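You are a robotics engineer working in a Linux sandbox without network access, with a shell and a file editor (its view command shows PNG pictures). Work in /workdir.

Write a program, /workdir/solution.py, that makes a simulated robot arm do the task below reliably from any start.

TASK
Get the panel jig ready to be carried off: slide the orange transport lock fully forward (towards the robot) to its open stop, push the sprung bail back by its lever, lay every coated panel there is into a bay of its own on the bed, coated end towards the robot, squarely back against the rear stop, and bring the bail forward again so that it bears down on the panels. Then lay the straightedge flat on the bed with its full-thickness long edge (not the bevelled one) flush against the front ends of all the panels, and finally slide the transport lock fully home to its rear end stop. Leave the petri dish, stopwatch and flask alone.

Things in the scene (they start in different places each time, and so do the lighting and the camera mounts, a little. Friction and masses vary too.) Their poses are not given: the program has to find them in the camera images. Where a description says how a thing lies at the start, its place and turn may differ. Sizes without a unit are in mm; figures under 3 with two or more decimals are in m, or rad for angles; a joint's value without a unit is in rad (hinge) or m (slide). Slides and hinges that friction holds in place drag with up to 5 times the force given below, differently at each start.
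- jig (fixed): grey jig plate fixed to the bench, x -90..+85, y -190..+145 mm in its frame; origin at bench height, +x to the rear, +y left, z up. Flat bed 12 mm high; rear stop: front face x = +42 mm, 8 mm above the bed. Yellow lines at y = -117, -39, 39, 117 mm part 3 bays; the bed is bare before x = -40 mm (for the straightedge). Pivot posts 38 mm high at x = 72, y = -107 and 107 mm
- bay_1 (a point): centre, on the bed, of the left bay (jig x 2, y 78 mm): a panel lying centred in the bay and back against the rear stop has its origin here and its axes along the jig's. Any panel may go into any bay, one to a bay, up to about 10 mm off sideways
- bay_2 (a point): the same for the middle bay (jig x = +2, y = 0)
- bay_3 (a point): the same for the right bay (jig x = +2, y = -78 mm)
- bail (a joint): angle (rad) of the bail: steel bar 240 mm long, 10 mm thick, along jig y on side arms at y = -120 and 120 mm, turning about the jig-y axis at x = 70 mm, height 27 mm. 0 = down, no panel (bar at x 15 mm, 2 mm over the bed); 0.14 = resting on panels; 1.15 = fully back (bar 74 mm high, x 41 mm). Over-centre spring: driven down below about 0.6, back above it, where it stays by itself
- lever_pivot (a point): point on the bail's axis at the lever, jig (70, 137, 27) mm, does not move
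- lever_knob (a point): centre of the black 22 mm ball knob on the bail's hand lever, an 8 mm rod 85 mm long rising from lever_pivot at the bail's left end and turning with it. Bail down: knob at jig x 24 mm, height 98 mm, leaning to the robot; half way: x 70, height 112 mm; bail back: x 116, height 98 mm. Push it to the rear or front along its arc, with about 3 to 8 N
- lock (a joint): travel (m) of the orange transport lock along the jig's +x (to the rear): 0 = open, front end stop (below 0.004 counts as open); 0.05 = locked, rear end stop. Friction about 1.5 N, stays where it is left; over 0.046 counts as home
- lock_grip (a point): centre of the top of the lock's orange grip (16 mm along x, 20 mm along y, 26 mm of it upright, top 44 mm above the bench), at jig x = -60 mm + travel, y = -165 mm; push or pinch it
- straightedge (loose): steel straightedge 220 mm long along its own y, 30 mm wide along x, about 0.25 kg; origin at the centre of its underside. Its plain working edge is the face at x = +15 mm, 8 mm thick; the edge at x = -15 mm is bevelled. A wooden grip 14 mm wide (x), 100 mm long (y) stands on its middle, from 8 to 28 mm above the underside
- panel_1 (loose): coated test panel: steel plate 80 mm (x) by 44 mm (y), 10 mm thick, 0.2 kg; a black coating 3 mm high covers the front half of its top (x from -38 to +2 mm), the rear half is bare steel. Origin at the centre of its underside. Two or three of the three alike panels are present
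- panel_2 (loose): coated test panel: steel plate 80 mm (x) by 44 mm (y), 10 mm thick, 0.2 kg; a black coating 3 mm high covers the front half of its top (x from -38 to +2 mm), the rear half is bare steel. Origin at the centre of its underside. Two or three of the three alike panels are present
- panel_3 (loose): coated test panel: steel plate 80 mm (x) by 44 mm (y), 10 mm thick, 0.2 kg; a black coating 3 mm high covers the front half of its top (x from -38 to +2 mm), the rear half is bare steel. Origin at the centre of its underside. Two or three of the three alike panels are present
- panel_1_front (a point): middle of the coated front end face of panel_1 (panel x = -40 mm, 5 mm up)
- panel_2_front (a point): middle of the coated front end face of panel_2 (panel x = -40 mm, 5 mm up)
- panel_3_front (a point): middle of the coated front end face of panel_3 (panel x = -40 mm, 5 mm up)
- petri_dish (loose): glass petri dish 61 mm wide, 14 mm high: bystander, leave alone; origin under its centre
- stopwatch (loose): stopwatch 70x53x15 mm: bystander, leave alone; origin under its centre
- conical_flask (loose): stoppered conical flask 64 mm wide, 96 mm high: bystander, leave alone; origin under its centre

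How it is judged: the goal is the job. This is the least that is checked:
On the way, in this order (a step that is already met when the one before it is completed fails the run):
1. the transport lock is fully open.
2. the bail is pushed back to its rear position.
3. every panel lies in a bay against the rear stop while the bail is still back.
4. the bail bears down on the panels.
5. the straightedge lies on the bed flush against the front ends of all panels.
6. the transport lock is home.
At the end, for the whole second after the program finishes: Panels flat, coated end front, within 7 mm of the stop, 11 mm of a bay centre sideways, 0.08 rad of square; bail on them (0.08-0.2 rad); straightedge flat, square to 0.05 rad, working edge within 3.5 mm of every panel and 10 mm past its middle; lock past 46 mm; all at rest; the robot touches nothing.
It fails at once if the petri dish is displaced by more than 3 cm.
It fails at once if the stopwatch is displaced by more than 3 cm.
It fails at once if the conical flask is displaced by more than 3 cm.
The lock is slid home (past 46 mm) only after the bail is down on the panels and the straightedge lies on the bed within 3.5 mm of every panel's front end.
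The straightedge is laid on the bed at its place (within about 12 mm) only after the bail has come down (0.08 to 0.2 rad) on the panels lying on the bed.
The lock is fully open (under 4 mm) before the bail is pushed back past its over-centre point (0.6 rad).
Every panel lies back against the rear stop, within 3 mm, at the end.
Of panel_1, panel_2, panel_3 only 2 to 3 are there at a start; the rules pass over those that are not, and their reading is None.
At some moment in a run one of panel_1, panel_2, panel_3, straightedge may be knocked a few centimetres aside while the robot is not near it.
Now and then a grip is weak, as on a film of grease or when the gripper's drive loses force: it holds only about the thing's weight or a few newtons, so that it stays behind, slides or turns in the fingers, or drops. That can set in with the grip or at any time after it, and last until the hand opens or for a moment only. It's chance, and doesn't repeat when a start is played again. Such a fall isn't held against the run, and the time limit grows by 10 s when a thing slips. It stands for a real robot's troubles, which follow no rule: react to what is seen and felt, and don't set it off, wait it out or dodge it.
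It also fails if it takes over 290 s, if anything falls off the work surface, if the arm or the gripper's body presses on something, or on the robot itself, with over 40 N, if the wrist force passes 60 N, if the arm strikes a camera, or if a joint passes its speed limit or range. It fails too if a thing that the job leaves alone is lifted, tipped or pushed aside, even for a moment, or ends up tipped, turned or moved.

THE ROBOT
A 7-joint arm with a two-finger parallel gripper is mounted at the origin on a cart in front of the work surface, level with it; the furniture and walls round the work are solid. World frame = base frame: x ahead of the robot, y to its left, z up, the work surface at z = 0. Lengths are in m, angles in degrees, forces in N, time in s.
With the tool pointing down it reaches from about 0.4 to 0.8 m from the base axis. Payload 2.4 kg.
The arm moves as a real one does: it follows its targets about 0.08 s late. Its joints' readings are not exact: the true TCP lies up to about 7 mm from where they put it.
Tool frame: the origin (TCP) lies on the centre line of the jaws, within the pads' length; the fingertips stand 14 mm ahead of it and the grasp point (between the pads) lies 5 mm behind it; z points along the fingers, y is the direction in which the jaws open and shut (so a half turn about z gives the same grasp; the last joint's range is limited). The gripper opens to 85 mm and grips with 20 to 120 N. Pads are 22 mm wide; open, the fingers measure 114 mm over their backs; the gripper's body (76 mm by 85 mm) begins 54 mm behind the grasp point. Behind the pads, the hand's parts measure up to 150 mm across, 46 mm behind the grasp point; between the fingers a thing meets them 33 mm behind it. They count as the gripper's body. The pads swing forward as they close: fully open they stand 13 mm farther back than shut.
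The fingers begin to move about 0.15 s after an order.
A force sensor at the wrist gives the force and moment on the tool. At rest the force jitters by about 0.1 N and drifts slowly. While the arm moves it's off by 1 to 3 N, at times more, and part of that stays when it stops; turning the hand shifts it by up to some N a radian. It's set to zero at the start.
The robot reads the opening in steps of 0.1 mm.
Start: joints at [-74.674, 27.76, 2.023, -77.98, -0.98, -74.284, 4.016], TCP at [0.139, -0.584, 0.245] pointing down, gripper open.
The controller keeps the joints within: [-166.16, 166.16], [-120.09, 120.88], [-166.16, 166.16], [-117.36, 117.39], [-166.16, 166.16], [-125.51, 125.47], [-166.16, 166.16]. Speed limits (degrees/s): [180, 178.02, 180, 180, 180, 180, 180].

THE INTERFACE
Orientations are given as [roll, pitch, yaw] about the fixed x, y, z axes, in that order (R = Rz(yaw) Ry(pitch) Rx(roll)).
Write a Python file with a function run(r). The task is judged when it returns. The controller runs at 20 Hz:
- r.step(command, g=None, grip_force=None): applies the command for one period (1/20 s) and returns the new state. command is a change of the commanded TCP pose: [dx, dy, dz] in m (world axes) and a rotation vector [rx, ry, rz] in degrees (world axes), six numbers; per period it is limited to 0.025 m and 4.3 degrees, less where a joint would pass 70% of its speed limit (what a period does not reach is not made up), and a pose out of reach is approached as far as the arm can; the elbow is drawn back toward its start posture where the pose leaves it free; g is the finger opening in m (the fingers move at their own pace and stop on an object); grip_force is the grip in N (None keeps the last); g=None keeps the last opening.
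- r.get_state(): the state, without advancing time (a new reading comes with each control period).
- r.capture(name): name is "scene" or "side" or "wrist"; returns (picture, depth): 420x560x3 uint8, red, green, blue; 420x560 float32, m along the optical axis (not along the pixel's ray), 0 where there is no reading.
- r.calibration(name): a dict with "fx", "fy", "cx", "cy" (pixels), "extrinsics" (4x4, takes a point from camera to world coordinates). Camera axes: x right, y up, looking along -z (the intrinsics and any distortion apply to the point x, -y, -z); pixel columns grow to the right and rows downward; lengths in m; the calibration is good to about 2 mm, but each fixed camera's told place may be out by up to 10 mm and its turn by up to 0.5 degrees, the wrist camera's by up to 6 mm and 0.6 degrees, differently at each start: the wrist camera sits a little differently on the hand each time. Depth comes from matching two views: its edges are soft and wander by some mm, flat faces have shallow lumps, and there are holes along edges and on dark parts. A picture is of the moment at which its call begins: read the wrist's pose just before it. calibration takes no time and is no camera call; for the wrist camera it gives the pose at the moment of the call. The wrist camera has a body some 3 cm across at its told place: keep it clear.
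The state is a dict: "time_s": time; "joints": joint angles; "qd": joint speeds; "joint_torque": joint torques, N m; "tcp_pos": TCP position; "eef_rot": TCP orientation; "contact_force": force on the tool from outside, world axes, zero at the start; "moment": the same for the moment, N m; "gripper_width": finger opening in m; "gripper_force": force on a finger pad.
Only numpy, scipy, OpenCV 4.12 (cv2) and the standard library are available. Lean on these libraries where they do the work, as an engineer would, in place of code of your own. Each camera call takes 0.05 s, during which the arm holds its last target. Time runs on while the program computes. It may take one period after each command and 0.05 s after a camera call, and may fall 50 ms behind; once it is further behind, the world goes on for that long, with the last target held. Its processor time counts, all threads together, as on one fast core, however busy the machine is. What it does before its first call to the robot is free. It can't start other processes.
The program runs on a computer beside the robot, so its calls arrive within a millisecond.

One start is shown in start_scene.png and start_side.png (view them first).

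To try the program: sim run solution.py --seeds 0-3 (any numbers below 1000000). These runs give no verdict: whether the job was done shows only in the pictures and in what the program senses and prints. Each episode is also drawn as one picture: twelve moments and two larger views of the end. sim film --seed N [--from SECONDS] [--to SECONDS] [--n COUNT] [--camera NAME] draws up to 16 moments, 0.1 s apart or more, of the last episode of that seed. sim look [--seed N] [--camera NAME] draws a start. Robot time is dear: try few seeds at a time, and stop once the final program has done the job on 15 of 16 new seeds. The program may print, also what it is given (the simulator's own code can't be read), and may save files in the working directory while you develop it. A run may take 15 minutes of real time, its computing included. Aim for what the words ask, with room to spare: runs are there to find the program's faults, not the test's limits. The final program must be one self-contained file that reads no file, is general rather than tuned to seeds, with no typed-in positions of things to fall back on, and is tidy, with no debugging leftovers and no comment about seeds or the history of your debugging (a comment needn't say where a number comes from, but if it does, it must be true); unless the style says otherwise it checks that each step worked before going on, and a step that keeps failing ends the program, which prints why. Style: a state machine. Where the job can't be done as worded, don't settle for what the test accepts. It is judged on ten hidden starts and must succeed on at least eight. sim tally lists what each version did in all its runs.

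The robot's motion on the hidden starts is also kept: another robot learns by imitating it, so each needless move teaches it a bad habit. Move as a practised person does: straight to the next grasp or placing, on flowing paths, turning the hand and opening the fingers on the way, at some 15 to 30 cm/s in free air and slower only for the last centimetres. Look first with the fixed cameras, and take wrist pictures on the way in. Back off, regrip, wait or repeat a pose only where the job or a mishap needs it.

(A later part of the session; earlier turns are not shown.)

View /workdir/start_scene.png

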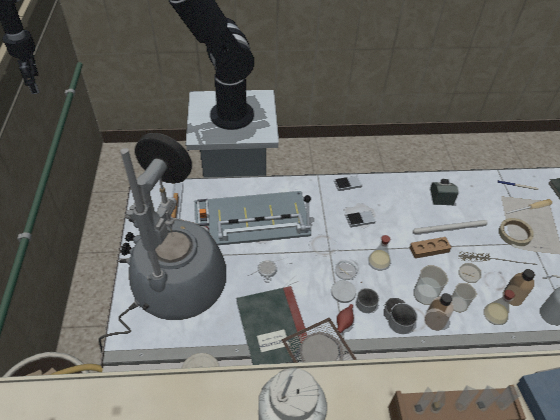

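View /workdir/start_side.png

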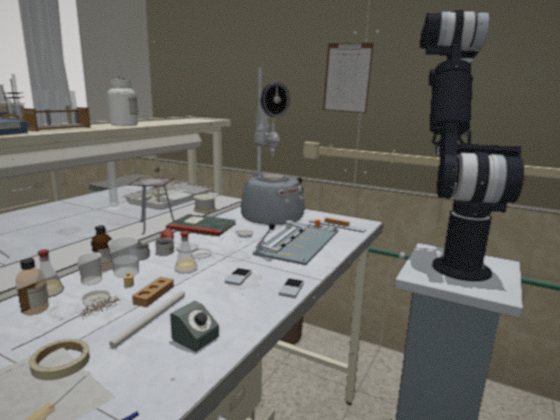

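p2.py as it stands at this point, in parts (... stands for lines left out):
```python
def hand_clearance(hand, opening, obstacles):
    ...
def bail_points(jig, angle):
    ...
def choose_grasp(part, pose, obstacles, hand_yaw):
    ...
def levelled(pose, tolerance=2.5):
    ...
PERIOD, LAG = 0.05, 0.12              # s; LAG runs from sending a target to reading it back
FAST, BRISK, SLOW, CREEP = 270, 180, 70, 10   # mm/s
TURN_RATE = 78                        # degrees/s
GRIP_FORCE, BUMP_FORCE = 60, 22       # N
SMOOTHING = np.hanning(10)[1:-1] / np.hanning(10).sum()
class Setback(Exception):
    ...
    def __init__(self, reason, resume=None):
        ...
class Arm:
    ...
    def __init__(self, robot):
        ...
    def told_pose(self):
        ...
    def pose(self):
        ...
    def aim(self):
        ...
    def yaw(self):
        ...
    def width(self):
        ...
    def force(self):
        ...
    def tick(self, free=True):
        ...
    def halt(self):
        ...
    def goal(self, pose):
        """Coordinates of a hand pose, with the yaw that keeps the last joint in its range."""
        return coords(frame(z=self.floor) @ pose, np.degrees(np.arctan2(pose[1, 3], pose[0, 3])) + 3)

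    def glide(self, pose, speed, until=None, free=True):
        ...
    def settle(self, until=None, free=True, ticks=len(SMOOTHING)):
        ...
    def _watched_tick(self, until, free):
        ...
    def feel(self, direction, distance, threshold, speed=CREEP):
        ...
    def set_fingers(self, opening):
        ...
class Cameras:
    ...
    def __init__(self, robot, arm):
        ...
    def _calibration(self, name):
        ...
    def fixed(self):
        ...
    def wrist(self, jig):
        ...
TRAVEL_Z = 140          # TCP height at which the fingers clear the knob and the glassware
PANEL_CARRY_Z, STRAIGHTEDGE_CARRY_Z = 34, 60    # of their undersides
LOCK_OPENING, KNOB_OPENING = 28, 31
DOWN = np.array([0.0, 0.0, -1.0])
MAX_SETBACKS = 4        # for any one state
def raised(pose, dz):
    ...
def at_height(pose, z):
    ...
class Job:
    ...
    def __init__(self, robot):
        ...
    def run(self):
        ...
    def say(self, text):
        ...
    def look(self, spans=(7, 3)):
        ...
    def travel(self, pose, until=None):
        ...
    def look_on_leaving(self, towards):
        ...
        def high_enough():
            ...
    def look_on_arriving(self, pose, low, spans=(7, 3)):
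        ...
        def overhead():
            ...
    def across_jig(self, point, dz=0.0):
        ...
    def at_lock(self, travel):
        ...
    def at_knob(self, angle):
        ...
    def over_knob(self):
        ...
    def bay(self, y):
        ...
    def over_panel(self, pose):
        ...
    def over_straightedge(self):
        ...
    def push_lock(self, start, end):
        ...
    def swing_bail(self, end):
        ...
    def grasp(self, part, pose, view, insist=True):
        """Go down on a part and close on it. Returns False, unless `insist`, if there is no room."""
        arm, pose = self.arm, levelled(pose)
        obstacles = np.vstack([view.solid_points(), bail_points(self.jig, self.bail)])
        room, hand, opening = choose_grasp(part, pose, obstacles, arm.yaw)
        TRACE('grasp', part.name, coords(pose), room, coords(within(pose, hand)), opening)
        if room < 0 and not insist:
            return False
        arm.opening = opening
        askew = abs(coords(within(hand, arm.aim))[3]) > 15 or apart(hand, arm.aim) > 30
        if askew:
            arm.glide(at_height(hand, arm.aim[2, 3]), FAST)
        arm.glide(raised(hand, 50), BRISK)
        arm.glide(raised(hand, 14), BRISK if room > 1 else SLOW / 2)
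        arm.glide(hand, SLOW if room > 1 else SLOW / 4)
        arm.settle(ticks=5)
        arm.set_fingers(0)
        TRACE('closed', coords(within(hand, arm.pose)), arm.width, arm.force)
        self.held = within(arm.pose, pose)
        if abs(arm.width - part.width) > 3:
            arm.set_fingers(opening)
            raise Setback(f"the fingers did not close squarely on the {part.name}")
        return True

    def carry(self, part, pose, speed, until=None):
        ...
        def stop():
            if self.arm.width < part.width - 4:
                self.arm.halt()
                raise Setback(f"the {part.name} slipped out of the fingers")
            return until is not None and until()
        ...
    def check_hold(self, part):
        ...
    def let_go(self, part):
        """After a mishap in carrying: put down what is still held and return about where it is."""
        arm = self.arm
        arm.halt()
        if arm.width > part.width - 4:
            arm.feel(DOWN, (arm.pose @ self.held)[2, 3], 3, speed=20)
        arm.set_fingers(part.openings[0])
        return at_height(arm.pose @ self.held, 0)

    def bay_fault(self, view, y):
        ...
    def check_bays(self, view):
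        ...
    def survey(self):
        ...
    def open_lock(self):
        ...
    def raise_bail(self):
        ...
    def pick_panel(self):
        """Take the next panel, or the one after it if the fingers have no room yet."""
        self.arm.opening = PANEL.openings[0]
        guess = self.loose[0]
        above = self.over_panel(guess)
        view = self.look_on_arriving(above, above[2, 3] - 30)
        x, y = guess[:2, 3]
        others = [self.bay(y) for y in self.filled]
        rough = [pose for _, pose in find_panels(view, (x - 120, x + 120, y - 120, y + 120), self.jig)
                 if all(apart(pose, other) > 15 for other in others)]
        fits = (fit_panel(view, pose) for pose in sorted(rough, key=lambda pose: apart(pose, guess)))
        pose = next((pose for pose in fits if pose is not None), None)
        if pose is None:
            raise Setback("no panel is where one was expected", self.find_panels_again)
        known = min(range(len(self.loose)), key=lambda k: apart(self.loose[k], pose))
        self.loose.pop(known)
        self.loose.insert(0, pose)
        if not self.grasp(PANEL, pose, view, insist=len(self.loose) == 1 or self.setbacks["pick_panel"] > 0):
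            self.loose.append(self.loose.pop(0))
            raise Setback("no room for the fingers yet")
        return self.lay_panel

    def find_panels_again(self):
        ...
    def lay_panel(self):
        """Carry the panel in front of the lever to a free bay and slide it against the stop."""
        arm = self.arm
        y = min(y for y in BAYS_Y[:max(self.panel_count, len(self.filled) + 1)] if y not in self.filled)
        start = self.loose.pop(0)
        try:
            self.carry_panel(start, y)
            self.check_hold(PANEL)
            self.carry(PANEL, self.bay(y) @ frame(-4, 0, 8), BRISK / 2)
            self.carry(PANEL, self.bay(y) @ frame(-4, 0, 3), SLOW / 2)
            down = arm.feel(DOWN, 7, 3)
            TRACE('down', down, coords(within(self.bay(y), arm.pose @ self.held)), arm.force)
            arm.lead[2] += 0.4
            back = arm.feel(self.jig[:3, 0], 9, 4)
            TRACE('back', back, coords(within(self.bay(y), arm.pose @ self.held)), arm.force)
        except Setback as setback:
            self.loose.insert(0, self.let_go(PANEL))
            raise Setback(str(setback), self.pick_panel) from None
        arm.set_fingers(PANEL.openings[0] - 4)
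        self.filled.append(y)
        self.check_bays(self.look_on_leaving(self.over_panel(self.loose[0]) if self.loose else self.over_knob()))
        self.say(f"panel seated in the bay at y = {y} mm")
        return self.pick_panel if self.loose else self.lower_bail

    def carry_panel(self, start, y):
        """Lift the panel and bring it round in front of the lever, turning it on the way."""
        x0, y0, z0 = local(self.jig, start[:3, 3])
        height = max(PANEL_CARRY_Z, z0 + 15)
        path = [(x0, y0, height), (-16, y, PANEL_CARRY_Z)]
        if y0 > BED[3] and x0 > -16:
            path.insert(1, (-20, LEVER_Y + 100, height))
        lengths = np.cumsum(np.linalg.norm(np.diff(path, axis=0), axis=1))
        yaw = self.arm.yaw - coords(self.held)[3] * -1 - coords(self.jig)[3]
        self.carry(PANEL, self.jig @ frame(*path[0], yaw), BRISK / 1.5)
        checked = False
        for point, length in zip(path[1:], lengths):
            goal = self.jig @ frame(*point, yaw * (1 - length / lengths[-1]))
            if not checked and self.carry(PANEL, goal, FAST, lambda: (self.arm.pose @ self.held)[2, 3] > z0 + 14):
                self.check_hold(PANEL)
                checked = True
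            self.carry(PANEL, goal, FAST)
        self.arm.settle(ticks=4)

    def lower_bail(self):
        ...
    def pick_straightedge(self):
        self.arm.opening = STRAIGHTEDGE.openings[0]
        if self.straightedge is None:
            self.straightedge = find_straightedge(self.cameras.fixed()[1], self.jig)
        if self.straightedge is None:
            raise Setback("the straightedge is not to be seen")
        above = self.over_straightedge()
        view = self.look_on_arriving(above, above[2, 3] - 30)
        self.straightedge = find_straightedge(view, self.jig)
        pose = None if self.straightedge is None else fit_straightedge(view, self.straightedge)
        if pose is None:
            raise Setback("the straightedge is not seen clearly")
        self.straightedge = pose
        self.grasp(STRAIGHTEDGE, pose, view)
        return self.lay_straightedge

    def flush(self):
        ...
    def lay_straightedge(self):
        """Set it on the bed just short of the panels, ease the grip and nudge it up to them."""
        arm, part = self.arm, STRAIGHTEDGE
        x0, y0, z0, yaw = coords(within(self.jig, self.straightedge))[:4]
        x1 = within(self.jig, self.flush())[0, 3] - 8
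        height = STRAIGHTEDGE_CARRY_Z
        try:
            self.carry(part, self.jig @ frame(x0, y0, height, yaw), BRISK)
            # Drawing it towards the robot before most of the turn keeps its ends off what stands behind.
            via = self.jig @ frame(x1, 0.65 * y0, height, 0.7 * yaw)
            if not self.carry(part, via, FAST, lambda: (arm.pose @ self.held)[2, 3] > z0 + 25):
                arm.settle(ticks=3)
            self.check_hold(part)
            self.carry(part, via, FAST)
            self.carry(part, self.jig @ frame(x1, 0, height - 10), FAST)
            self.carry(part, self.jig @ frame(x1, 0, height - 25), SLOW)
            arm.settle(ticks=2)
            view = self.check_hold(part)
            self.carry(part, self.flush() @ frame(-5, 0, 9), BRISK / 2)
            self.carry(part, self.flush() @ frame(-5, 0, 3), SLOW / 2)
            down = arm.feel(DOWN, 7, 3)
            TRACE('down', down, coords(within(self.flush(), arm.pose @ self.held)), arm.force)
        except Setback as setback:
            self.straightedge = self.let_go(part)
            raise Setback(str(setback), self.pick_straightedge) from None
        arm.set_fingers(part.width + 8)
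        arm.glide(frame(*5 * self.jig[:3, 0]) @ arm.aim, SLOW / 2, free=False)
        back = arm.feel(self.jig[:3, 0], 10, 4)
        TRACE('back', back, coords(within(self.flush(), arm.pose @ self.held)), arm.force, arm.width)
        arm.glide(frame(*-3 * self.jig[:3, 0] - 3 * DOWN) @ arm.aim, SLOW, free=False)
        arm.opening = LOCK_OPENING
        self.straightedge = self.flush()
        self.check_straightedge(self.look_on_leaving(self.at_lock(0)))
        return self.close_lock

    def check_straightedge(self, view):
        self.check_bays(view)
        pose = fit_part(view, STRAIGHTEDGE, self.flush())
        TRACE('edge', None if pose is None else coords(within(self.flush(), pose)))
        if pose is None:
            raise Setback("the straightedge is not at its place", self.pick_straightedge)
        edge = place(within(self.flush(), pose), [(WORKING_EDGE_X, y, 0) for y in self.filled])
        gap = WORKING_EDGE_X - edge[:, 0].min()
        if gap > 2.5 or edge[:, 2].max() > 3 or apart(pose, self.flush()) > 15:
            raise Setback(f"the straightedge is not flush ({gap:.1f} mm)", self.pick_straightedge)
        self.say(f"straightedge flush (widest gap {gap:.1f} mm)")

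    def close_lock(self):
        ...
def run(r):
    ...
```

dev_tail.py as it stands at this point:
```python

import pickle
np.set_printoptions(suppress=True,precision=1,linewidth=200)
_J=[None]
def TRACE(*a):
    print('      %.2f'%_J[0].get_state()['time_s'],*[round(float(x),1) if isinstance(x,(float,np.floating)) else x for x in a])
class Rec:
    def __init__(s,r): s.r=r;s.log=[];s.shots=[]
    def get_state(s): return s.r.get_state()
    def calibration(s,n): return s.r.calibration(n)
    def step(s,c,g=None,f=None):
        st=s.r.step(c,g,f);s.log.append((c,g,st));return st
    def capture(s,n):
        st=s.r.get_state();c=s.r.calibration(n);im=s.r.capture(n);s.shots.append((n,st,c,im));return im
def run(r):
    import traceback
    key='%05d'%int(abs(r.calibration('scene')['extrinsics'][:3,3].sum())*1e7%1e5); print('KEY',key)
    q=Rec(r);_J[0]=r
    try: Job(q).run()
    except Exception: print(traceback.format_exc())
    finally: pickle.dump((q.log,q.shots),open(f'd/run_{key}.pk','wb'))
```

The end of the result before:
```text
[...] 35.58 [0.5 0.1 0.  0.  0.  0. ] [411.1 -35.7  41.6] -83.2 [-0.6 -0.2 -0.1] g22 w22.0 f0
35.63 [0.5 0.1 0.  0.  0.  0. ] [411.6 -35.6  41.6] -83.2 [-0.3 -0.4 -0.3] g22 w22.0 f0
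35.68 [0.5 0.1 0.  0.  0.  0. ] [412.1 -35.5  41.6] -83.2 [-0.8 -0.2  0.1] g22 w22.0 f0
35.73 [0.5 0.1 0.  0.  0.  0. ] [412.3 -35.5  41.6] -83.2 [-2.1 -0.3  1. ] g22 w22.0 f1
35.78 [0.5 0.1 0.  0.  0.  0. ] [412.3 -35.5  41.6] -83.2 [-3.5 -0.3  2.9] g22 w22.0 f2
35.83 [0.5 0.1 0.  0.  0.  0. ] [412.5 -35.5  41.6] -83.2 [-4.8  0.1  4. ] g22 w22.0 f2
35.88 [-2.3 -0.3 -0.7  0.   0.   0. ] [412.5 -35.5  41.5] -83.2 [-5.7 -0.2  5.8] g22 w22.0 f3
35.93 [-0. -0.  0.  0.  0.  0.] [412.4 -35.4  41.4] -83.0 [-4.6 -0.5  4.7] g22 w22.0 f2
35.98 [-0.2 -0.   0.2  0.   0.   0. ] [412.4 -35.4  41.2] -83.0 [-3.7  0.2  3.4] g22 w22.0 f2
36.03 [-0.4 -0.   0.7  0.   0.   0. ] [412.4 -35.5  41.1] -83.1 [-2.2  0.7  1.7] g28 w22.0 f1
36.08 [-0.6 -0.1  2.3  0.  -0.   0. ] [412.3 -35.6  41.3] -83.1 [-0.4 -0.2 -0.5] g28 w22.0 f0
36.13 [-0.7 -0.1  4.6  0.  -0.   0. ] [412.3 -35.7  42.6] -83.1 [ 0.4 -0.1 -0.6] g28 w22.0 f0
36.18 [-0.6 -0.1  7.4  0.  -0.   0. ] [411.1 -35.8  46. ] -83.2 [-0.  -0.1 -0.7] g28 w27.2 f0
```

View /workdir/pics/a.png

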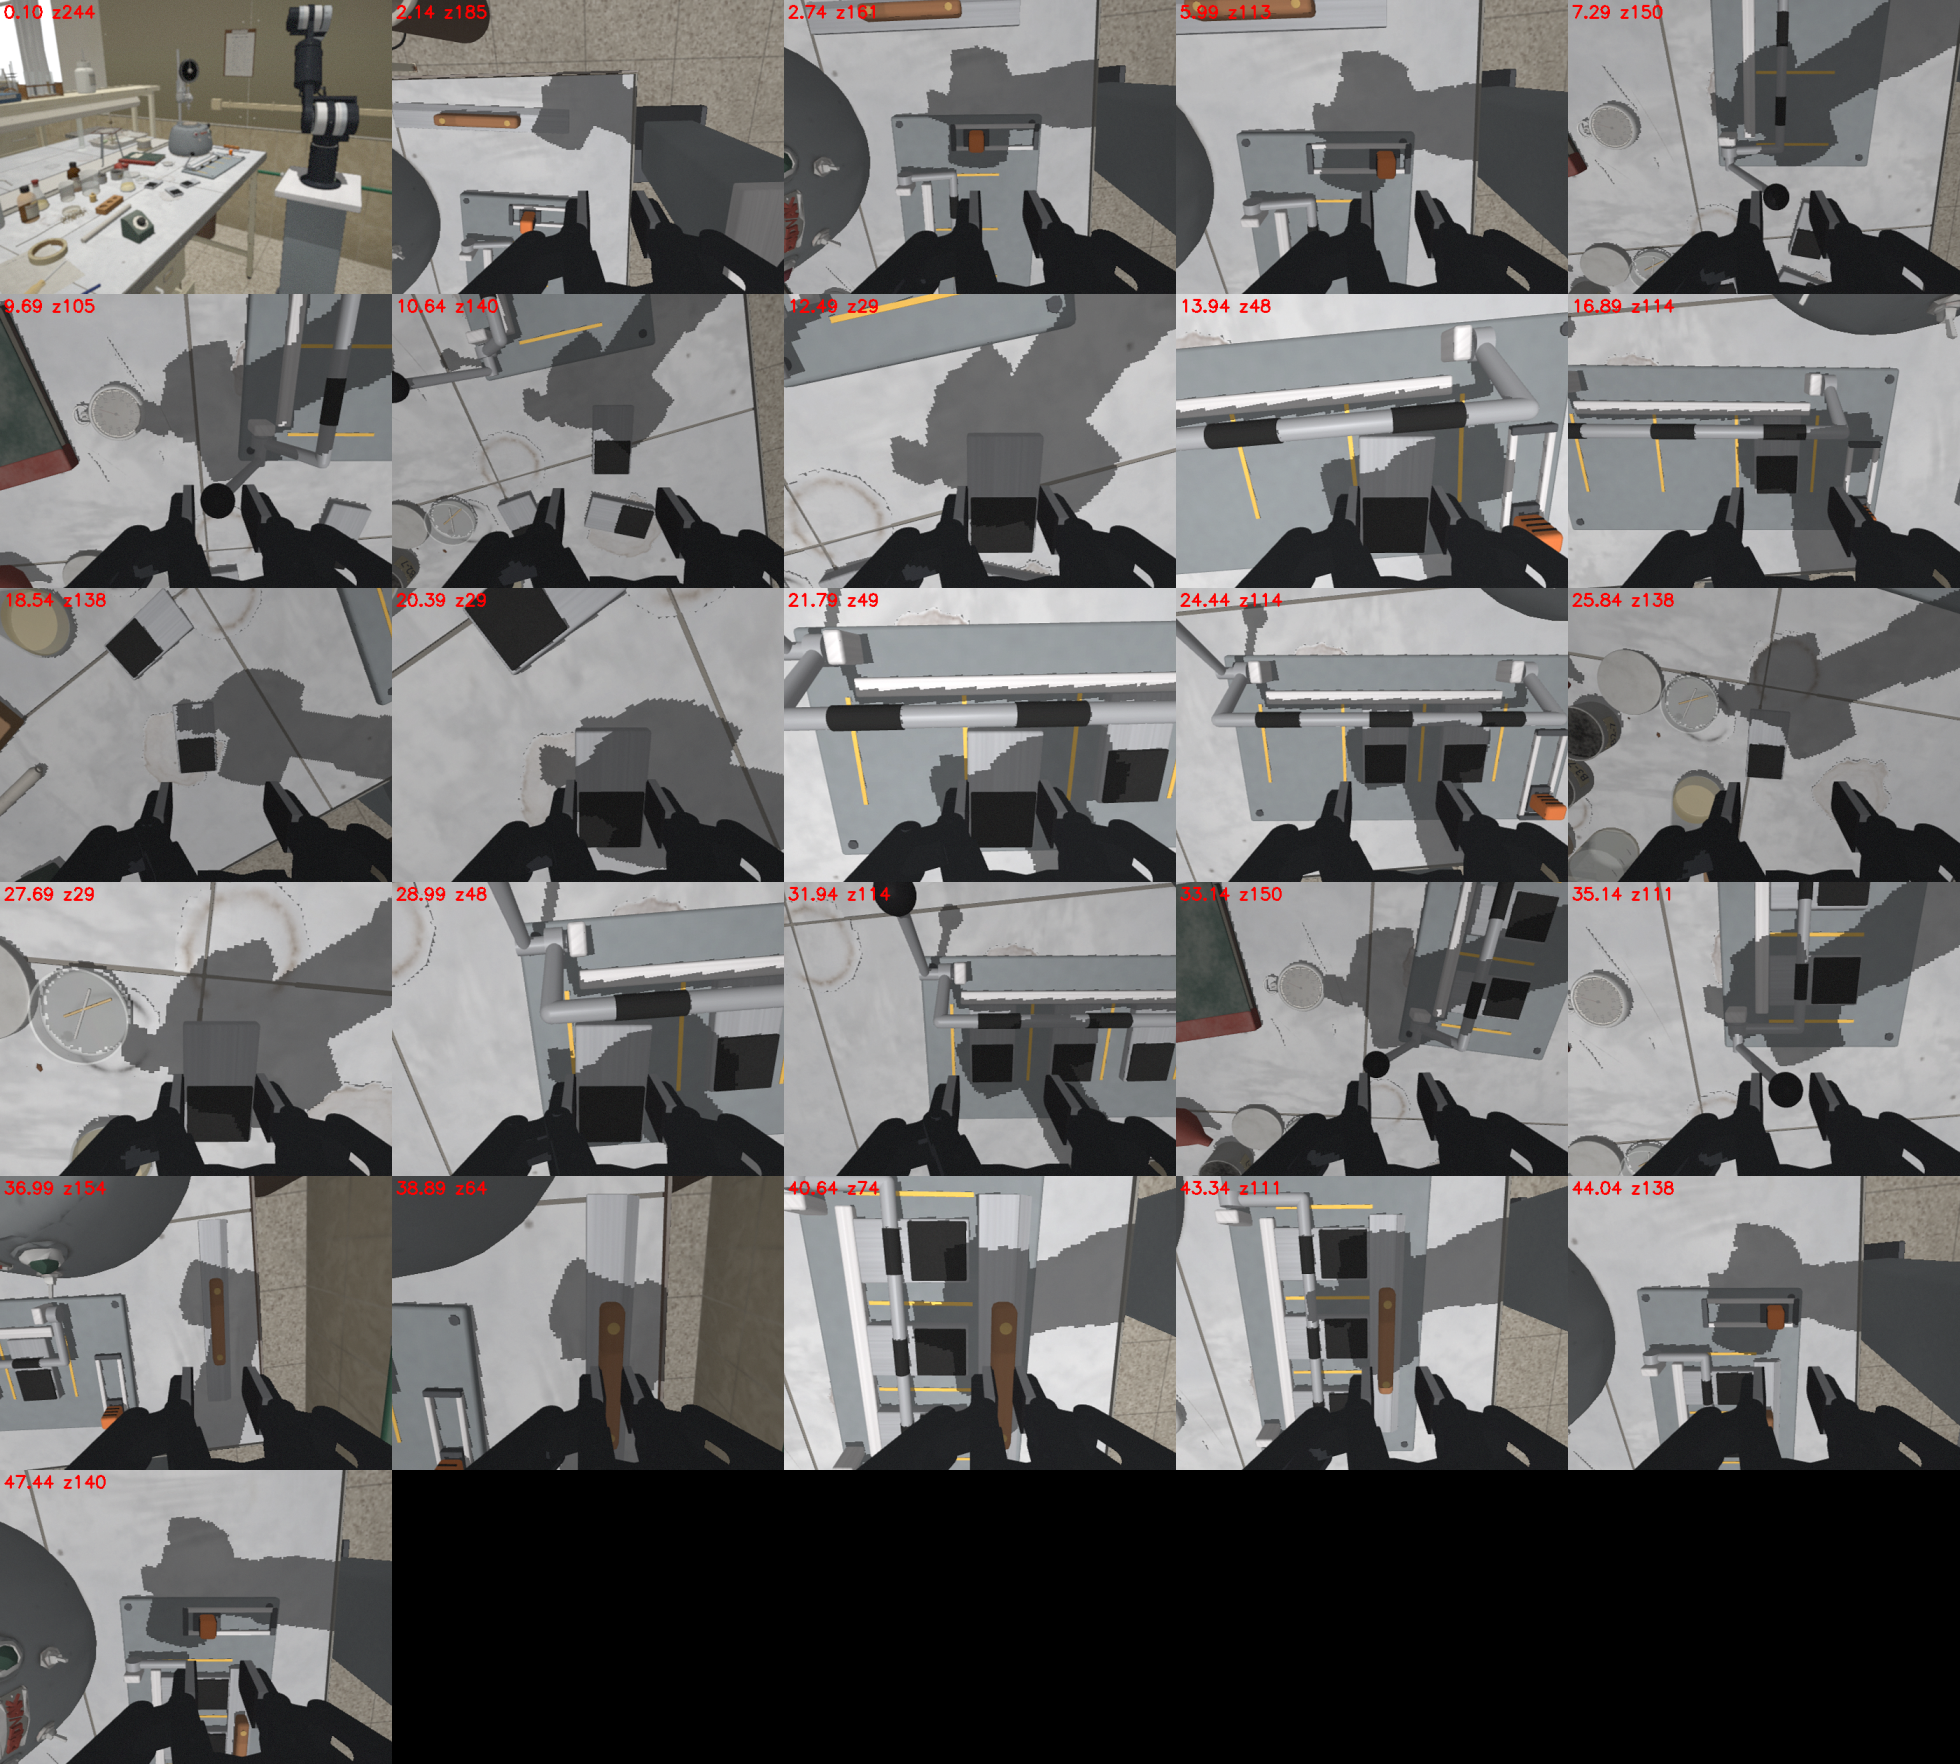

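```bash
cd /workdir; python3 - <<'E'
s=open('p2.py').read()
s=s.replace('''        return coords(frame(z=self.floor) @ pose, np.degrees(np.arctan2(pose[1, 3], pose[0, 3])) + 3)
''','''        pose = frame(z=self.floor) @ pose
        nearest = coords(pose, self.yaw)
        if abs(nearest[3] - self.yaw) < 30:
            return nearest
        return coords(pose, np.degrees(np.arctan2(pose[1, 3], pose[0, 3])))
''')
s=s.replace("abs(arm.width - part.width) > 3:","not -5 < arm.width - part.width < 2:").replace("part.width - 4","part.width - 6")
s=s.replace("self.arm.yaw - coords(self.held)[3] * -1 -","self.arm.yaw + coords(self.held)[3] -")
s=s.replace('''    def check_straightedge(self, view):
        self.check_bays(view)
''','''    def check_straightedge(self, view):
''')
s=s.replace('''            view = self.check_hold(part)
''','''            view = self.check_hold(part)
            [self.bay_fault(view, y) for y in self.filled]
''').replace('''            self.check_hold(PANEL)
            self.carry(PANEL, self.bay''','''            view = self.check_hold(PANEL)
            [self.bay_fault(view, y) for y in self.filled]
            self.carry(PANEL, self.bay''')
s=s.replace('''        known = min(''','''        TRACE('found', coords(within(guess, pose)))
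        known = min(''').replace('''        self.straightedge = find_straightedge(view, self.jig)
''','''        TRACE('guess', coords(self.straightedge))
        self.straightedge = find_straightedge(view, self.jig)
''')
open('p2.py','w').write(s)
t=open('dev_tail.py').read()
t=t.replace("    try: Job(q).run()\n","    try: Job(q).run(); q.capture('scene'); q.capture('side')\n")
open('dev_tail.py','w').write(t)
E
cat p1.py p2.py dev_tail.py > dev.py; sim run dev.py --seeds 2-7 > o.txt; grep -vE " closed | down True" o.txt | cut -c1-150
```

```text
seed 2: ran (55.49 s, 0.24 s of it while the program computed)
  peaks (forces smoothed over 0.04 s; joint_speed as a share of its limit): {'wrist_N': 20.49, 'joint_speed': 0.56}
  printed:
    KEY 63063
       0.0 s  found the jig and 3 panels
          2.92 lock 45.0 [500.2  50.    0.    1.7  -0.    0. ]
       6.1 s  lock open (0.3 mm)
       9.8 s  bail back (66.0 degrees)
          13.53 found [11.2  9.7  0.3  8.2 -0.   0.3]
          13.53 grasp panel [ 478.8  332.3    0.3 -171.8   -0.     0. ] 13.7 [-3.  -0.  13.8  0.   0.  -0. ] 58
          15.38 hold [-0.3 -0.1 -0.  -0.7 -0.   0.1] 42.2 61.1
          17.93 hold [-0.  -0.2  0.  -0.1 -0.3 -0.6] 42.2 61.1
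          19.57 back True [-0.6 -1.9  0.2 -0.1 -0.4 -0.2] [-9.4  2.  17.7]
          20.48 bay -78 [-0.7 -3.1  0.2  0.5  0.   0.1] 0.6
      20.4 s  panel seated in the bay at y = -78 mm
          22.32 found [-12.2   1.8   0.3 -16.2  -0.3   0.2]
          22.32 grasp panel [516.5 430.2   0.3  31.8  -0.    0. ] 26.6 [-3.   0.  13.8  0.  -0.   0. ] 58
          24.38 hold [-0.1 -0.1  0.1 -0.7 -0.1  0.1] 42.1 61.9
          25.98 hold [ 0.2 -0.   0.1 -0.1  0.2 -0.1] 42.1 61.9
          25.98 bay -78 [-0.2 -2.2 -0.   0.9  0.   0.1] 0.6
          27.68 back True [-0.   0.  -0.  -0.   0.   0.4] [-7.4  1.  12.2]
          28.57 bay -78 [-0.1 -2.2  0.1  0.6  0.1 -0.1] 0.7
          28.57 bay 0 [-0.6 -0.8  0.2  0.1 -0.  -0.1] 0.6
      28.5 s  panel seated in the bay at y = 0 mm
          30.32 found [-15.6  -0.7   0.4  -6.1  -0.2   0. ]
          30.32 grasp panel [404.1 475.    0.4  17.9  -0.    0. ] inf [-3.   0.  13.8  0.  -0.   0. ] 58
          32.17 hold [-0.1  0.8  0.1 -1.1  0.1  0. ] 42.1 61.2
          33.67 hold [ 0.1 -0.   0.1  0.2  0.1  0.1] 42.1 61.2
          33.67 bay 0 [ 0.1 -0.7 -0.   0.5  0.3  0.2] 0.7
          35.27 back True [-0.4  1.4  0.2  0.   0.1  0.5] [-7.2  0.2 12.2]
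          36.17 bay -78 [-0.2 -2.9  0.1  0.9 -0.2  0. ] 0.7
          36.17 bay 0 [-1.  -0.5  0.1  0.5  0.2  0.2] 0.7
          36.17 bay 78 [-0.2  0.9  0.3  0.9  0.3 -0. ] 0.6
      36.1 s  panel seated in the bay at y = 78 mm
          39.42 bay 78 [-0.3  0.6  0.3  0.8  0.2  0.1] 0.8
      39.4 s  bail down (8.5 degrees)
          41.38 guess [ 456.5 -264.     0.5  -94.6   -0.    -0.1]
      41.3 s  pick_straightedge: the straightedge is not seen clearly
          42.38 guess [503.2 -69.2 -14.6 -89.3   0.   -1.3]
      42.3 s  pick_straightedge: the straightedge is not seen clearly
          42.88 guess [ 465.9 -121.2   32.1  -94.1   -3.9  -54.4]
          42.88 grasp straightedge [ 455.2 -263.2    0.3   84.7   -0.     0. ] 61.6 [  0.   -0.   30.4 -90.    0.    0. ] 32
          45.62 hold [-0.7 -0.6  0.2 -0.4  0.3  0.5] 12.2 60.1
          47.08 hold [-0.1 -0.2 -0.3  0.3 -0.3 -0.3] 12.2 60.1
          47.08 bay -78 [ 0.1 -3.2  0.3  0.5 -0.3  0.1] 0.8
          47.08 bay 0 [ 0.5 -1.5  0.2 -0.2 -0.1  0.2] 0.8
          49.17 back True [ 3.4  0.1 -0.5 -0.1  0.1  0.5] [-6.7  0.5  6.5] 22.0
          49.83 edge [-1.2 -0.6  0.3 -0.   0.   0.9]
      49.8 s  straightedge flush (widest gap 1.2 mm)
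      54.0 s  lock home (50.3 mm)
      54.0 s  the jig is ready
seed 3: ran (42.07 s, 0.32 s of it while the program computed)
  peaks (forces smoothed over 0.04 s; joint_speed as a share of its limit): {'wrist_N': 20.73, 'joint_speed': 0.48}
  printed:
    KEY 42939
       0.0 s  found the jig and 2 panels
          2.67 lock 41.3 [437.7 -11.6   0.    5.6  -0.    0. ]
       5.7 s  lock open (0.3 mm)
       9.4 s  bail back (65.5 degrees)
          10.53 found [-7.3  0.7  0.3 13.3 -0.1  0.1]
          10.53 grasp panel [385.6 315.9   0.3 -34.7  -0.    0. ] inf [-3.   0.  13.8  0.  -0.   0. ] 58
          12.38 hold [ 0.4  1.2  0.1 -1.2  0.1  0.1] 42.0 60.9
          14.07 hold [-0.1 -0.1 -0.   0.4 -0.6 -0. ] 42.0 60.9
          15.78 back True [-0.6 -0.6 -0.  -0.1 -0.5  0.4] [-7.2 -0.  13.5]
          16.68 bay -78 [-0.3 -0.8  0.2  0.5 -0.2  0.1] 0.7
      16.6 s  panel seated in the bay at y = -78 mm
          19.12 found [ 3.1  6.   0.4  1.4  0.5 -0.1]
          19.12 grasp panel [423.7 540.4   0.4  97.4  -0.    0. ] 46.4 [-3.  -0.  13.8  0.   0.   0. ] 58
          20.98 hold [ 0.   0.3  0.1 -1.2  0.2 -0. ] 41.9 62.7
          22.93 hold [ 0.2  0.   0.1 -0.   0.2 -0.4] 41.9 62.7
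          24.52 back True [-0.5 -0.4  0.1 -0.1  0.4  0. ] [-7.1  0.7 11.6]
          25.43 bay -78 [-0.1 -1.   0.1  1.1 -0.2 -0.2] 0.7
          25.43 bay 78 [ 0.6 -0.6  0.2  0.7  0.2  0.1] 0.7
      25.4 s  panel seated in the bay at y = 78 mm
          28.68 bay 78 [-0.2 -1.2  0.2  0.8  0.1 -0. ] 0.8
      28.6 s  bail down (8.5 degrees)
          30.43 guess [ 462.9 -268.8    0.3  -89.4    0.    -0.7]
          30.43 grasp straightedge [ 462.4 -268.3    0.3   90.5   -0.     0. ] 34.9 [  0.   -0.   30.4 -90.    0.    0. ] 32
          32.27 hold [-1.   0.5  0.2  0.2 -0.1  0.7] 12.2 60.1
          33.83 hold [ 0.6  0.   0.3 -0.4  0.2 -1.1] 12.2 60.1
          33.83 bay -78 [ 0.3 -1.   0.1  0.7  0.1  0. ] 0.8
          35.98 back True [ 3.7 -0.5 -0.3 -0.1  0.2  0. ] [-5.8 -0.5  5.9] 22.0
          36.62 edge [-1.3 -1.3  0.1  0.2  0.   0.6]
      36.6 s  straightedge flush (widest gap 1.6 mm)
      40.5 s  lock home (50.2 mm)
      40.5 s  the jig is ready
seed 4: ran (50.63 s, 0.23 s of it while the program computed)
  peaks (forces smoothed over 0.04 s; joint_speed as a share of its limit): {'wrist_N': 19.66, 'joint_speed': 0.52}
  printed:
    KEY 48442
       0.0 s  found the jig and 3 panels
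          2.60 lock 48.5 [470.9   3.6   0.   -4.5  -0.    0. ]
       5.7 s  lock open (0.4 mm)
       9.4 s  bail back (65.5 degrees)
          11.50 found [2.9 7.1 0.2 1.9 0.2 0. ]
          11.50 grasp panel [482.7 276.9   0.2  49.9  -0.    0. ] 64.1 [-3.   0.  13.8  0.   0.   0. ] 58
          13.35 hold [ 0.2  1.2 -0.9 -1.2 -0.2  0.2] 41.9 60.9
          14.80 hold [-0.  -0.3  0.   0.1  0.  -0.2] 41.9 60.9
          16.50 back True [-0.2  0.6 -0.4 -0.  -0.1  0.3] [-6.1  0.8 13.2]
          17.40 bay -78 [ 0.3  0.6  0.   1.1 -0.1  0. ] 0.7
      17.4 s  panel seated in the bay at y = -78 mm
          19.35 found [-4.4 -5.8  0.2  8.8 -0.5  0.1]
          19.35 grasp panel [533.9 416.    0.2 -99.2  -0.    0. ] 7.0 [-3.   0.  13.8  0.  -0.  -0. ] 58
          21.20 hold [-0.4  0.8 -0.6 -1.3 -0.1 -0. ] 41.9 62.6
          22.95 hold [-0.2 -0.1  0.1 -0.4 -0.4 -0.2] 41.9 62.7
          22.95 bay -78 [ 0.4  1.1 -0.1  1.7  0.2 -0.3] 0.8
          24.70 back True [-0.2  0.4 -0.2 -0.  -0.4 -0. ] [-6.4  0.9 13.9]
          25.60 bay -78 [ 0.8  0.9 -0.   0.9 -0.1 -0.1] 0.7
          25.60 bay 0 [0.7 0.1 0.1 0.7 0.1 0. ] 0.7
      25.6 s  panel seated in the bay at y = 0 mm
          27.40 found [ 5.9  9.   0.2 -5.1  0.1 -0.1]
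          27.40 grasp panel [469.7 472.8   0.2  78.9  -0.    0. ] 56.7 [-3.   0.  13.8  0.   0.   0. ] 58
          29.25 hold [ 0.6  0.1 -0.9 -0.9  0.2 -0.1] 41.8 61.1
          30.85 hold [-0.1  0.3  0.1  0.2  0.2 -0.2] 41.8 61.1
          30.85 bay 0 [ 0.7  0.2 -0.1  1.2  0.2 -0.1] 0.8
          32.70 back True [-0.1  0.6 -0.2 -0.   0.4  0.2] [-7.1  0.8 12.1]
          33.60 bay -78 [ 1.   1.5  0.1  1.8 -0.1 -0.1] 0.7
          33.60 bay 0 [1.2 0.4 0.1 1.3 0.2 0.1] 0.7
          33.60 bay 78 [ 0.2  0.1  0.1  1.  -0.2  0.1] 0.7
      33.5 s  panel seated in the bay at y = 78 mm
          36.85 bay 78 [0.5 0.4 0.1 0.7 0.5 0.1] 0.8
      36.8 s  bail down (8.5 degrees)
          38.60 guess [ 490.2 -267.     0.2  -81.3   -0.     0.2]
          38.60 grasp straightedge [ 491.9 -267.1    0.2   98.5   -0.     0. ] 40.2 [  0.   -0.   30.4 -90.    0.    0. ] 32
          40.50 hold [-1.7  1.4 -1.4  0.5 -0.4  0.5] 12.1 59.9
          42.30 hold [ 0.8 -0.5  0.4 -0.3  0.2 -0.4] 12.1 59.9
          42.30 bay -78 [ 0.7 -0.  -0.   0.7 -0.1  0.1] 0.8
          42.30 bay 0 [ 0.9 -1.1  0.1  0.6  0.2  0. ] 0.8
          44.55 back True [ 4.1 -0.  -1.2 -0.1 -0.1  0.4] [-5.2  0.8  5.9] 22.0
          45.20 edge [-0.8 -0.2  0.1  0.1  0.1 -0.2]
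      45.1 s  straightedge flush (widest gap 0.9 mm)
      49.1 s  lock home (50.2 mm)
      49.1 s  the jig is ready
seed 5: ran (53.03 s, 0.18 s of it while the program computed)
  peaks (forces smoothed over 0.04 s; joint_speed as a share of its limit): {'wrist_N': 19.08, 'joint_speed': 0.57}
  printed:
    KEY 33065
       0.0 s  found the jig and 3 panels
          2.93 lock 37.5 [501.3  61.3   0.    2.8  -0.    0. ]
       5.9 s  lock open (0.6 mm)
       9.5 s  bail back (65.5 degrees)
          12.13 found [ 14.4  -0.3   0.2 -11.    0.1  -0. ]
          12.13 grasp panel [524.8 292.4   0.2  85.   -0.    0. ] 38.2 [-3.  -0.  13.8  0.   0.   0. ] 58
          13.98 hold [ 0.4  0.2 -0.3 -0.3  0.1  0.1] 42.0 60.9
          15.53 hold [ 0.2 -0.1  0.1 -0.2  0.  -0.4] 42.0 61.0
          17.38 back True [-0.  -1.1 -0.1 -0.1  0.1  0.1] [-8.8  0.6 14.6]
          18.28 bay -78 [ 0.3 -1.5  0.1  0.6  0.3  0.2] 0.7
      18.2 s  panel seated in the bay at y = -78 mm
          19.88 found [-4.8  0.2  0.3 -6.6 -0.   0.3]
          19.88 grasp panel [385.7 372.1   0.3 -30.6  -0.    0. ] inf [-3.   0.  13.8  0.  -0.   0. ] 58
      22.3 s  lay_panel: the panel slipped out of the fingers
          22.83 found [-0.4 -1.5  0.3 -0.1 -0.1  0.2]
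          22.83 grasp panel [384.8 370.4   0.3 -30.5  -0.    0. ] inf [-3.   0.  13.8  0.  -0.   0. ] 58
          24.73 hold [-0.3  0.8 -0.2 -0.8  0.1  0.2] 41.9 60.9
          26.13 hold [ 0.1 -0.1 -0.  -0.  -0.2 -0.2] 41.9 60.9
          26.13 bay -78 [ 0.5 -1.1 -0.1  0.9  0.1 -0. ] 0.8
          27.83 back True [-0.   0.4  0.   0.  -0.2  0.2] [-6.2 -0.3  9.6]
          28.73 bay -78 [ 0.1 -1.1  0.   0.2  0.2 -0. ] 0.8
          28.73 bay 0 [ 0.1  0.4  0.2  0.3 -0.  -0. ] 0.7
      28.7 s  panel seated in the bay at y = 0 mm
          30.28 found [  1.8  -2.9   0.2 -10.9  -0.   -0.1]
          30.28 grasp panel [556.2 444.6   0.2  97.1  -0.    0. ] 7.5 [-3.   0.  13.8  0.   0.   0. ] 58
          32.13 hold [-0.  -0.  -0.3 -0.8 -0.  -0.1] 41.9 62.4
          33.53 hold [ 0.1 -0.1  0.1 -0.3  0.5 -0.4] 41.9 62.3
          33.53 bay 0 [ 0.4  0.1 -0.1  0.9  0.3  0.1] 0.8
          35.38 back True [-0.  -0.7  0.  -0.   0.4 -0.1] [-9.8 -0.5 17.6]
          36.28 bay -78 [ 0.2 -1.  -0.   0.5 -0.3  0.1] 0.8
          36.28 bay 0 [0.3 0.5 0.1 0.3 0.3 0. ] 0.7
          36.28 bay 78 [-0.1 -0.8  0.1  0.1  0.4  0.2] 0.7
      36.2 s  panel seated in the bay at y = 78 mm
          39.53 bay 78 [ 0.8 -1.2  0.2  0.9 -0.2  0.1] 0.8
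      39.5 s  bail down (8.5 degrees)
          41.48 guess [ 480.1 -256.3    0.4  -93.1   -0.    -0.1]
          41.48 grasp straightedge [ 480.6 -256.5    0.4   86.7   -0.     0. ] 67.8 [  0.   -0.   30.4 -90.    0.    0. ] 32
          43.38 hold [-1.5  0.5 -0.2  0.1  0.   0.6] 12.1 59.9
          44.88 hold [ 0.1 -0.2 -0.2  0.  -0.1 -0.6] 12.1 59.9
          44.88 bay -78 [ 0.8 -1.8  0.1  0.1 -0.   0.2] 0.9
          44.88 bay 0 [ 0.4 -0.5  0.2  0.8  0.4  0. ] 0.8
          46.98 back True [ 3.2 -0.2 -1.  -0.1 -0.1  0.3] [-6.8  0.4  6. ] 22.0
          47.63 edge [-1.2 -0.4  0.3 -0.1  0.  -0.3]
      47.6 s  straightedge flush (widest gap 1.3 mm)
      51.6 s  lock home (50.4 mm)
      51.6 s  the jig is ready
seed 6: stopped at 29.12 s: the force at the wrist passed 60 N (29.12 s, 0.16 s of it while the program computed)
  peaks (forces smoothed over 0.04 s; joint_speed as a share of its limit): {'wrist_N': 61.44, 'joint_speed': 0.37}
  printed:
    KEY 93937
       0.0 s  found the jig and 3 panels
          2.86 lock 49.1 [472.5  60.3   0.    4.4  -0.    0. ]
       6.2 s  lock open (0.3 mm)
       9.8 s  bail back (65.5 degrees)
          12.86 found [-1.6  3.4  0.3 -4.   0.  -0. ]
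          12.86 grasp panel [432.6 338.5   0.3 128.   -0.    0. ] 29.1 [-3.  -0.  13.8  0.   0.   0. ] 58
          14.71 hold [ 0.2  0.2 -0.2 -0.9  0.3 -0.1] 42.1 60.9
          16.46 hold [-0.1 -0.3  0.   0.2 -0.4 -0.3] 42.1 60.9
          17.56 back True [-3.3 -0.2 -0.1 -0.1 -0.1 -0.4] [-4.9  3.2 20.8]
          18.46 bay -78 [-2.3 -0.7  0.2 -0.  -0.2  0.1] 0.7
      18.4 s  lay_panel: a panel lies 2.3 mm short of the stop, -0.7 mm aside and -0.0 degrees askew
          18.71 found [-2.6 -0.5  0.2  0.6 -0.  -0. ]
          18.71 grasp panel [478.2 -17.5  12.2   5.1  -0.    0. ] 5.3 [-3.   0.  13.8  0.  -0.   0. ] 58
          20.61 hold [-0.5  0.7  0.1 -0.7  0.3  0.1] 42.7 39.0
          22.76 back False [ 5.8  0.2 -0.1  0.   0.2  0.2] [-4.2  0.9  0.4]
          23.66 bay -78 [ 0.1  0.   0.3  1.4 -0.1 -0.2] 0.7
      23.6 s  panel seated in the bay at y = -78 mm
          25.21 found [-3.5  0.8  0.3  0.8  0.3  0.1]
          25.21 grasp panel [558.5 357.4   0.3  24.8  -0.    0. ] 31.9 [-3.   0.  13.8  0.  -0.   0. ] 58
          27.06 hold [-0.1  0.2 -0.  -1.   0.3 -0. ] 42.0 61.3
          28.66 hold [-0.1  0.1  0.1  0.2  0.1  0.1] 42.0 61.3
          28.66 bay -78 None 0.7
seed 7: stopped at 60.63 s: the program stopped with an error, or used up its computing time (60.63 s, 0.23 s of it while the program computed)
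  peaks (forces smoothed over 0.04 s; joint_speed as a share of its limit): {'wrist_N': 40.57, 'joint_speed': 0.55}
  printed:
    Traceback (most recent call last):
      File "/workdir/dev.py", line 1152, in run
        finally: pickle.dump((q.log,q.shots),open(f'd/run_{key}.pk','wb'))
                 ~~~~~~~~~~~^^^^^^^^^^^^^^^^^^^^^^^^^^^^^^^^^^^^^^^^^^^^^^
    OSError: [Errno 27] File too large
    KEY 41115
       0.0 s  found the jig and 2 panels
          2.98 lock 32.5 [472.7  89.9   0.    0.9  -0.    0. ]
       5.8 s  lock open (0.2 mm)
       9.5 s  bail back (66.0 degrees)
          10.78 found [-8.7 -5.6  0.3  0.1 -0.3 -0. ]
          10.78 grasp panel [428.4 414.4   0.3 -11.9  -0.    0. ] 14.6 [-3.   0.  13.8  0.  -0.   0. ] 58
          12.63 hold [ 0.5  0.8  0.6 -0.4 -0.1  0. ] 42.8 36.7
          14.28 hold [-0.   0.1  0.1  0.3 -0.1  0. ] 42.8 36.7
          16.33 back False [ 4.6 -0.3  0.1  0.  -0.3  0.2] [-3.6  0.6  0.3]
          17.23 bay -78 [-0.1 -0.3  0.3  0.5  0.1 -0.2] 0.6
      17.2 s  panel seated in the bay at y = -78 mm
          19.18 found [-3.9  8.1  0.4 -4.8  0.   0.1]
          19.18 grasp panel [445.1 512.7   0.4  67.2  -0.    0. ] 50.4 [-3.  -0.  13.8  0.   0.   0. ] 58
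      21.6 s  lay_panel: the panel slipped out of the fingers
          22.13 found [0.4 0.8 0.3 0.5 0.1 0. ]
          22.13 grasp panel [444.9 513.    0.3  67.4  -0.    0. ] 49.8 [-3.  -0.  13.8  0.   0.   0. ] 58
          24.03 hold [ 0.2 -0.1  0.2 -0.2 -0.2  0.1] 42.0 61.5
          25.48 hold [-0.2  0.3  0.1 -0.2  0.5 -0.3] 42.0 61.5
          27.23 back True [-0.7  0.6  0.3 -0.   0.3  0.2] [-8.9 -0.  10.6]
          28.13 bay -78 [-0.4 -0.6  0.   1.  -0.   0.3] 0.7
          28.13 bay 78 [0.4 0.8 0.3 0.3 0.1 0. ] 0.7
      28.1 s  panel seated in the bay at y = 78 mm
          31.33 bay 78 [-0.5 -0.1  0.3  0.6 -0.2  0. ] 0.8
      31.3 s  bail down (8.5 degrees)
          33.48 guess [ 461.4 -277.7    0.6  -87.4    0.    -0.2]
          33.48 grasp straightedge [ 461.6 -279.     0.5   93.1   -0.     0. ] inf [  0.   -0.   30.4 -90.    0.    0. ] 32
          35.38 hold [-1.   0.9  0.1  0.3 -0.1  0.9] 12.2 60.1
          37.08 hold [ 0.4 -0.2 -0.  -0.1 -0.  -0.7] 12.2 60.1
          37.08 bay -78 [ 0.5 -0.7  0.2  0.   0.1  0.2] 0.8
          39.13 back False [ 7.3 -1.8  9.7 -0.1 -0.1  0.4] [-4.9  1.5  4.9] 22.0
          39.78 edge [ 3.5 -0.  10.1 -4.4  5.1  0.4]
      39.7 s  lay_straightedge: the straightedge is not flush (2.6 mm)
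          40.18 guess [420.1  90.3  12.    0.7  -0.    0. ]
          40.18 grasp straightedge [423.8  89.8  22.1  -3.6   5.1  -0.2] 28.1 [  0.    0.   30.4 -90.   -0.    0. ] 32
          41.98 hold [ 0.1  1.1  0.6 -0.   0.5 -0.4] 12.2 58.7
          42.43 hold [-0.3  0.1 -0.4 -0.1 -0.3  0.7] 12.2 58.7
          42.43 bay -78 [ 0.5 -0.4  0.2  0.  -0.2  0.2] 0.8
          44.48 back False [ 7.6 -0.1 11.2 -0.   0.2  0.5] [-5.2  1.3  6. ] 22.0
          45.08 edge [ 3.8  0.7 10.1 -4.9  5.1 -0.5]
      45.0 s  lay_straightedge: the straightedge is not flush (2.8 mm)
          45.48 guess [420.1  90.2  12.    0.7  -0.    0. ]
          45.48 grasp straightedge [424.2  90.1  22.1  -3.9   5.2   0.5] 27.7 [  0.   -0.   30.4 -90.   -0.    0. ] 32
          47.28 hold [-0.1  1.4  0.   0.1  0.1  0.2] 12.2 58.9
          47.73 hold [ 0.2 -0.2  0.3 -0.1  0.2 -0.2] 12.2 58.9
          47.73 bay -78 [ 0.5 -0.3  0.1 -0.1  0.1  0.2] 0.7
          49.83 back False [ 8.6 -0.4 10.8 -0.   0.3  0.2] [-4.8  1.   5. ] 22.0
          50.43 edge [ 4.9  0.4 10.1 -5.6  5.1 -0.1]
      50.4 s  lay_straightedge: the straightedge is not flush (2.8 mm)
          50.83 guess [420.2  90.2  12.    0.7  -0.    0. ]
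          50.83 grasp straightedge [425.1  90.4  22.1  -4.9   5.1  -0.8] 26.6 [ -0.    0.   30.4 -90.   -0.    0. ] 32
          52.63 hold [-0.1  0.9 -0.2  0.2 -0.2 -0.9] 12.2 59.2
          53.08 hold [ 0.2 -0.   0.3  0.1  0.2  0.5] 12.2 59.2
          53.08 bay -78 [ 0.7 -0.7  0.1 -0.4  0.2  0. ] 0.8
          55.18 back False [ 8.3 -0.4 10.5 -0.  -0.  -0.2] [-6.2  0.7  5.5] 22.0
          55.78 edge [ 4.7  0.9  9.2 -5.   2.9 -8.4]
      55.7 s  lay_straightedge: the straightedge is not flush (1.9 mm)
          56.18 guess [420.1  90.3  12.    0.7  -0.    0. ]
          56.18 grasp straightedge [424.7  91.   21.1  -4.1   3.   -9.4] 55.2 [  0.   -0.   30.4 -90.    0.   -0. ] 32
          57.98 hold [ 0.3  0.8  0.2 -0.   0.1 -1.3] 12.2 59.1
          58.48 hold [-0.5  0.3 -0.6  0.3 -0.4  0.2] 12.2 59.1
          58.48 bay -78 [ 0.7 -0.7  0.2 -0.8  0.1  0.1] 0.8
          59.93 back True [ 0.8  0.1 10.8  0.  -0.   0.3] [-6.8 -0.5  7.6] 22.0
          60.53 edge [ -3.6   1.3   6.8  -0.2  -0.1 -25. ]
      60.5 s  lay_straightedge: the straightedge is not flush (5.2 mm)
      60.5 s  giving up, lay_straightedge keeps failing
seed 2 drawn, picture: /workdir/pics/film_25_2.png
seed 3 drawn, picture: /workdir/pics/film_25_3.png
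seed 4 drawn, picture: /workdir/pics/film_25_4.png
seed 5 drawn, picture: /workdir/pics/film_25_5.png
seed 6 drawn, picture: /workdir/pics/film_25_6.png
seed 7 drawn, picture: /workdir/pics/film_25_7.png
6 run
```

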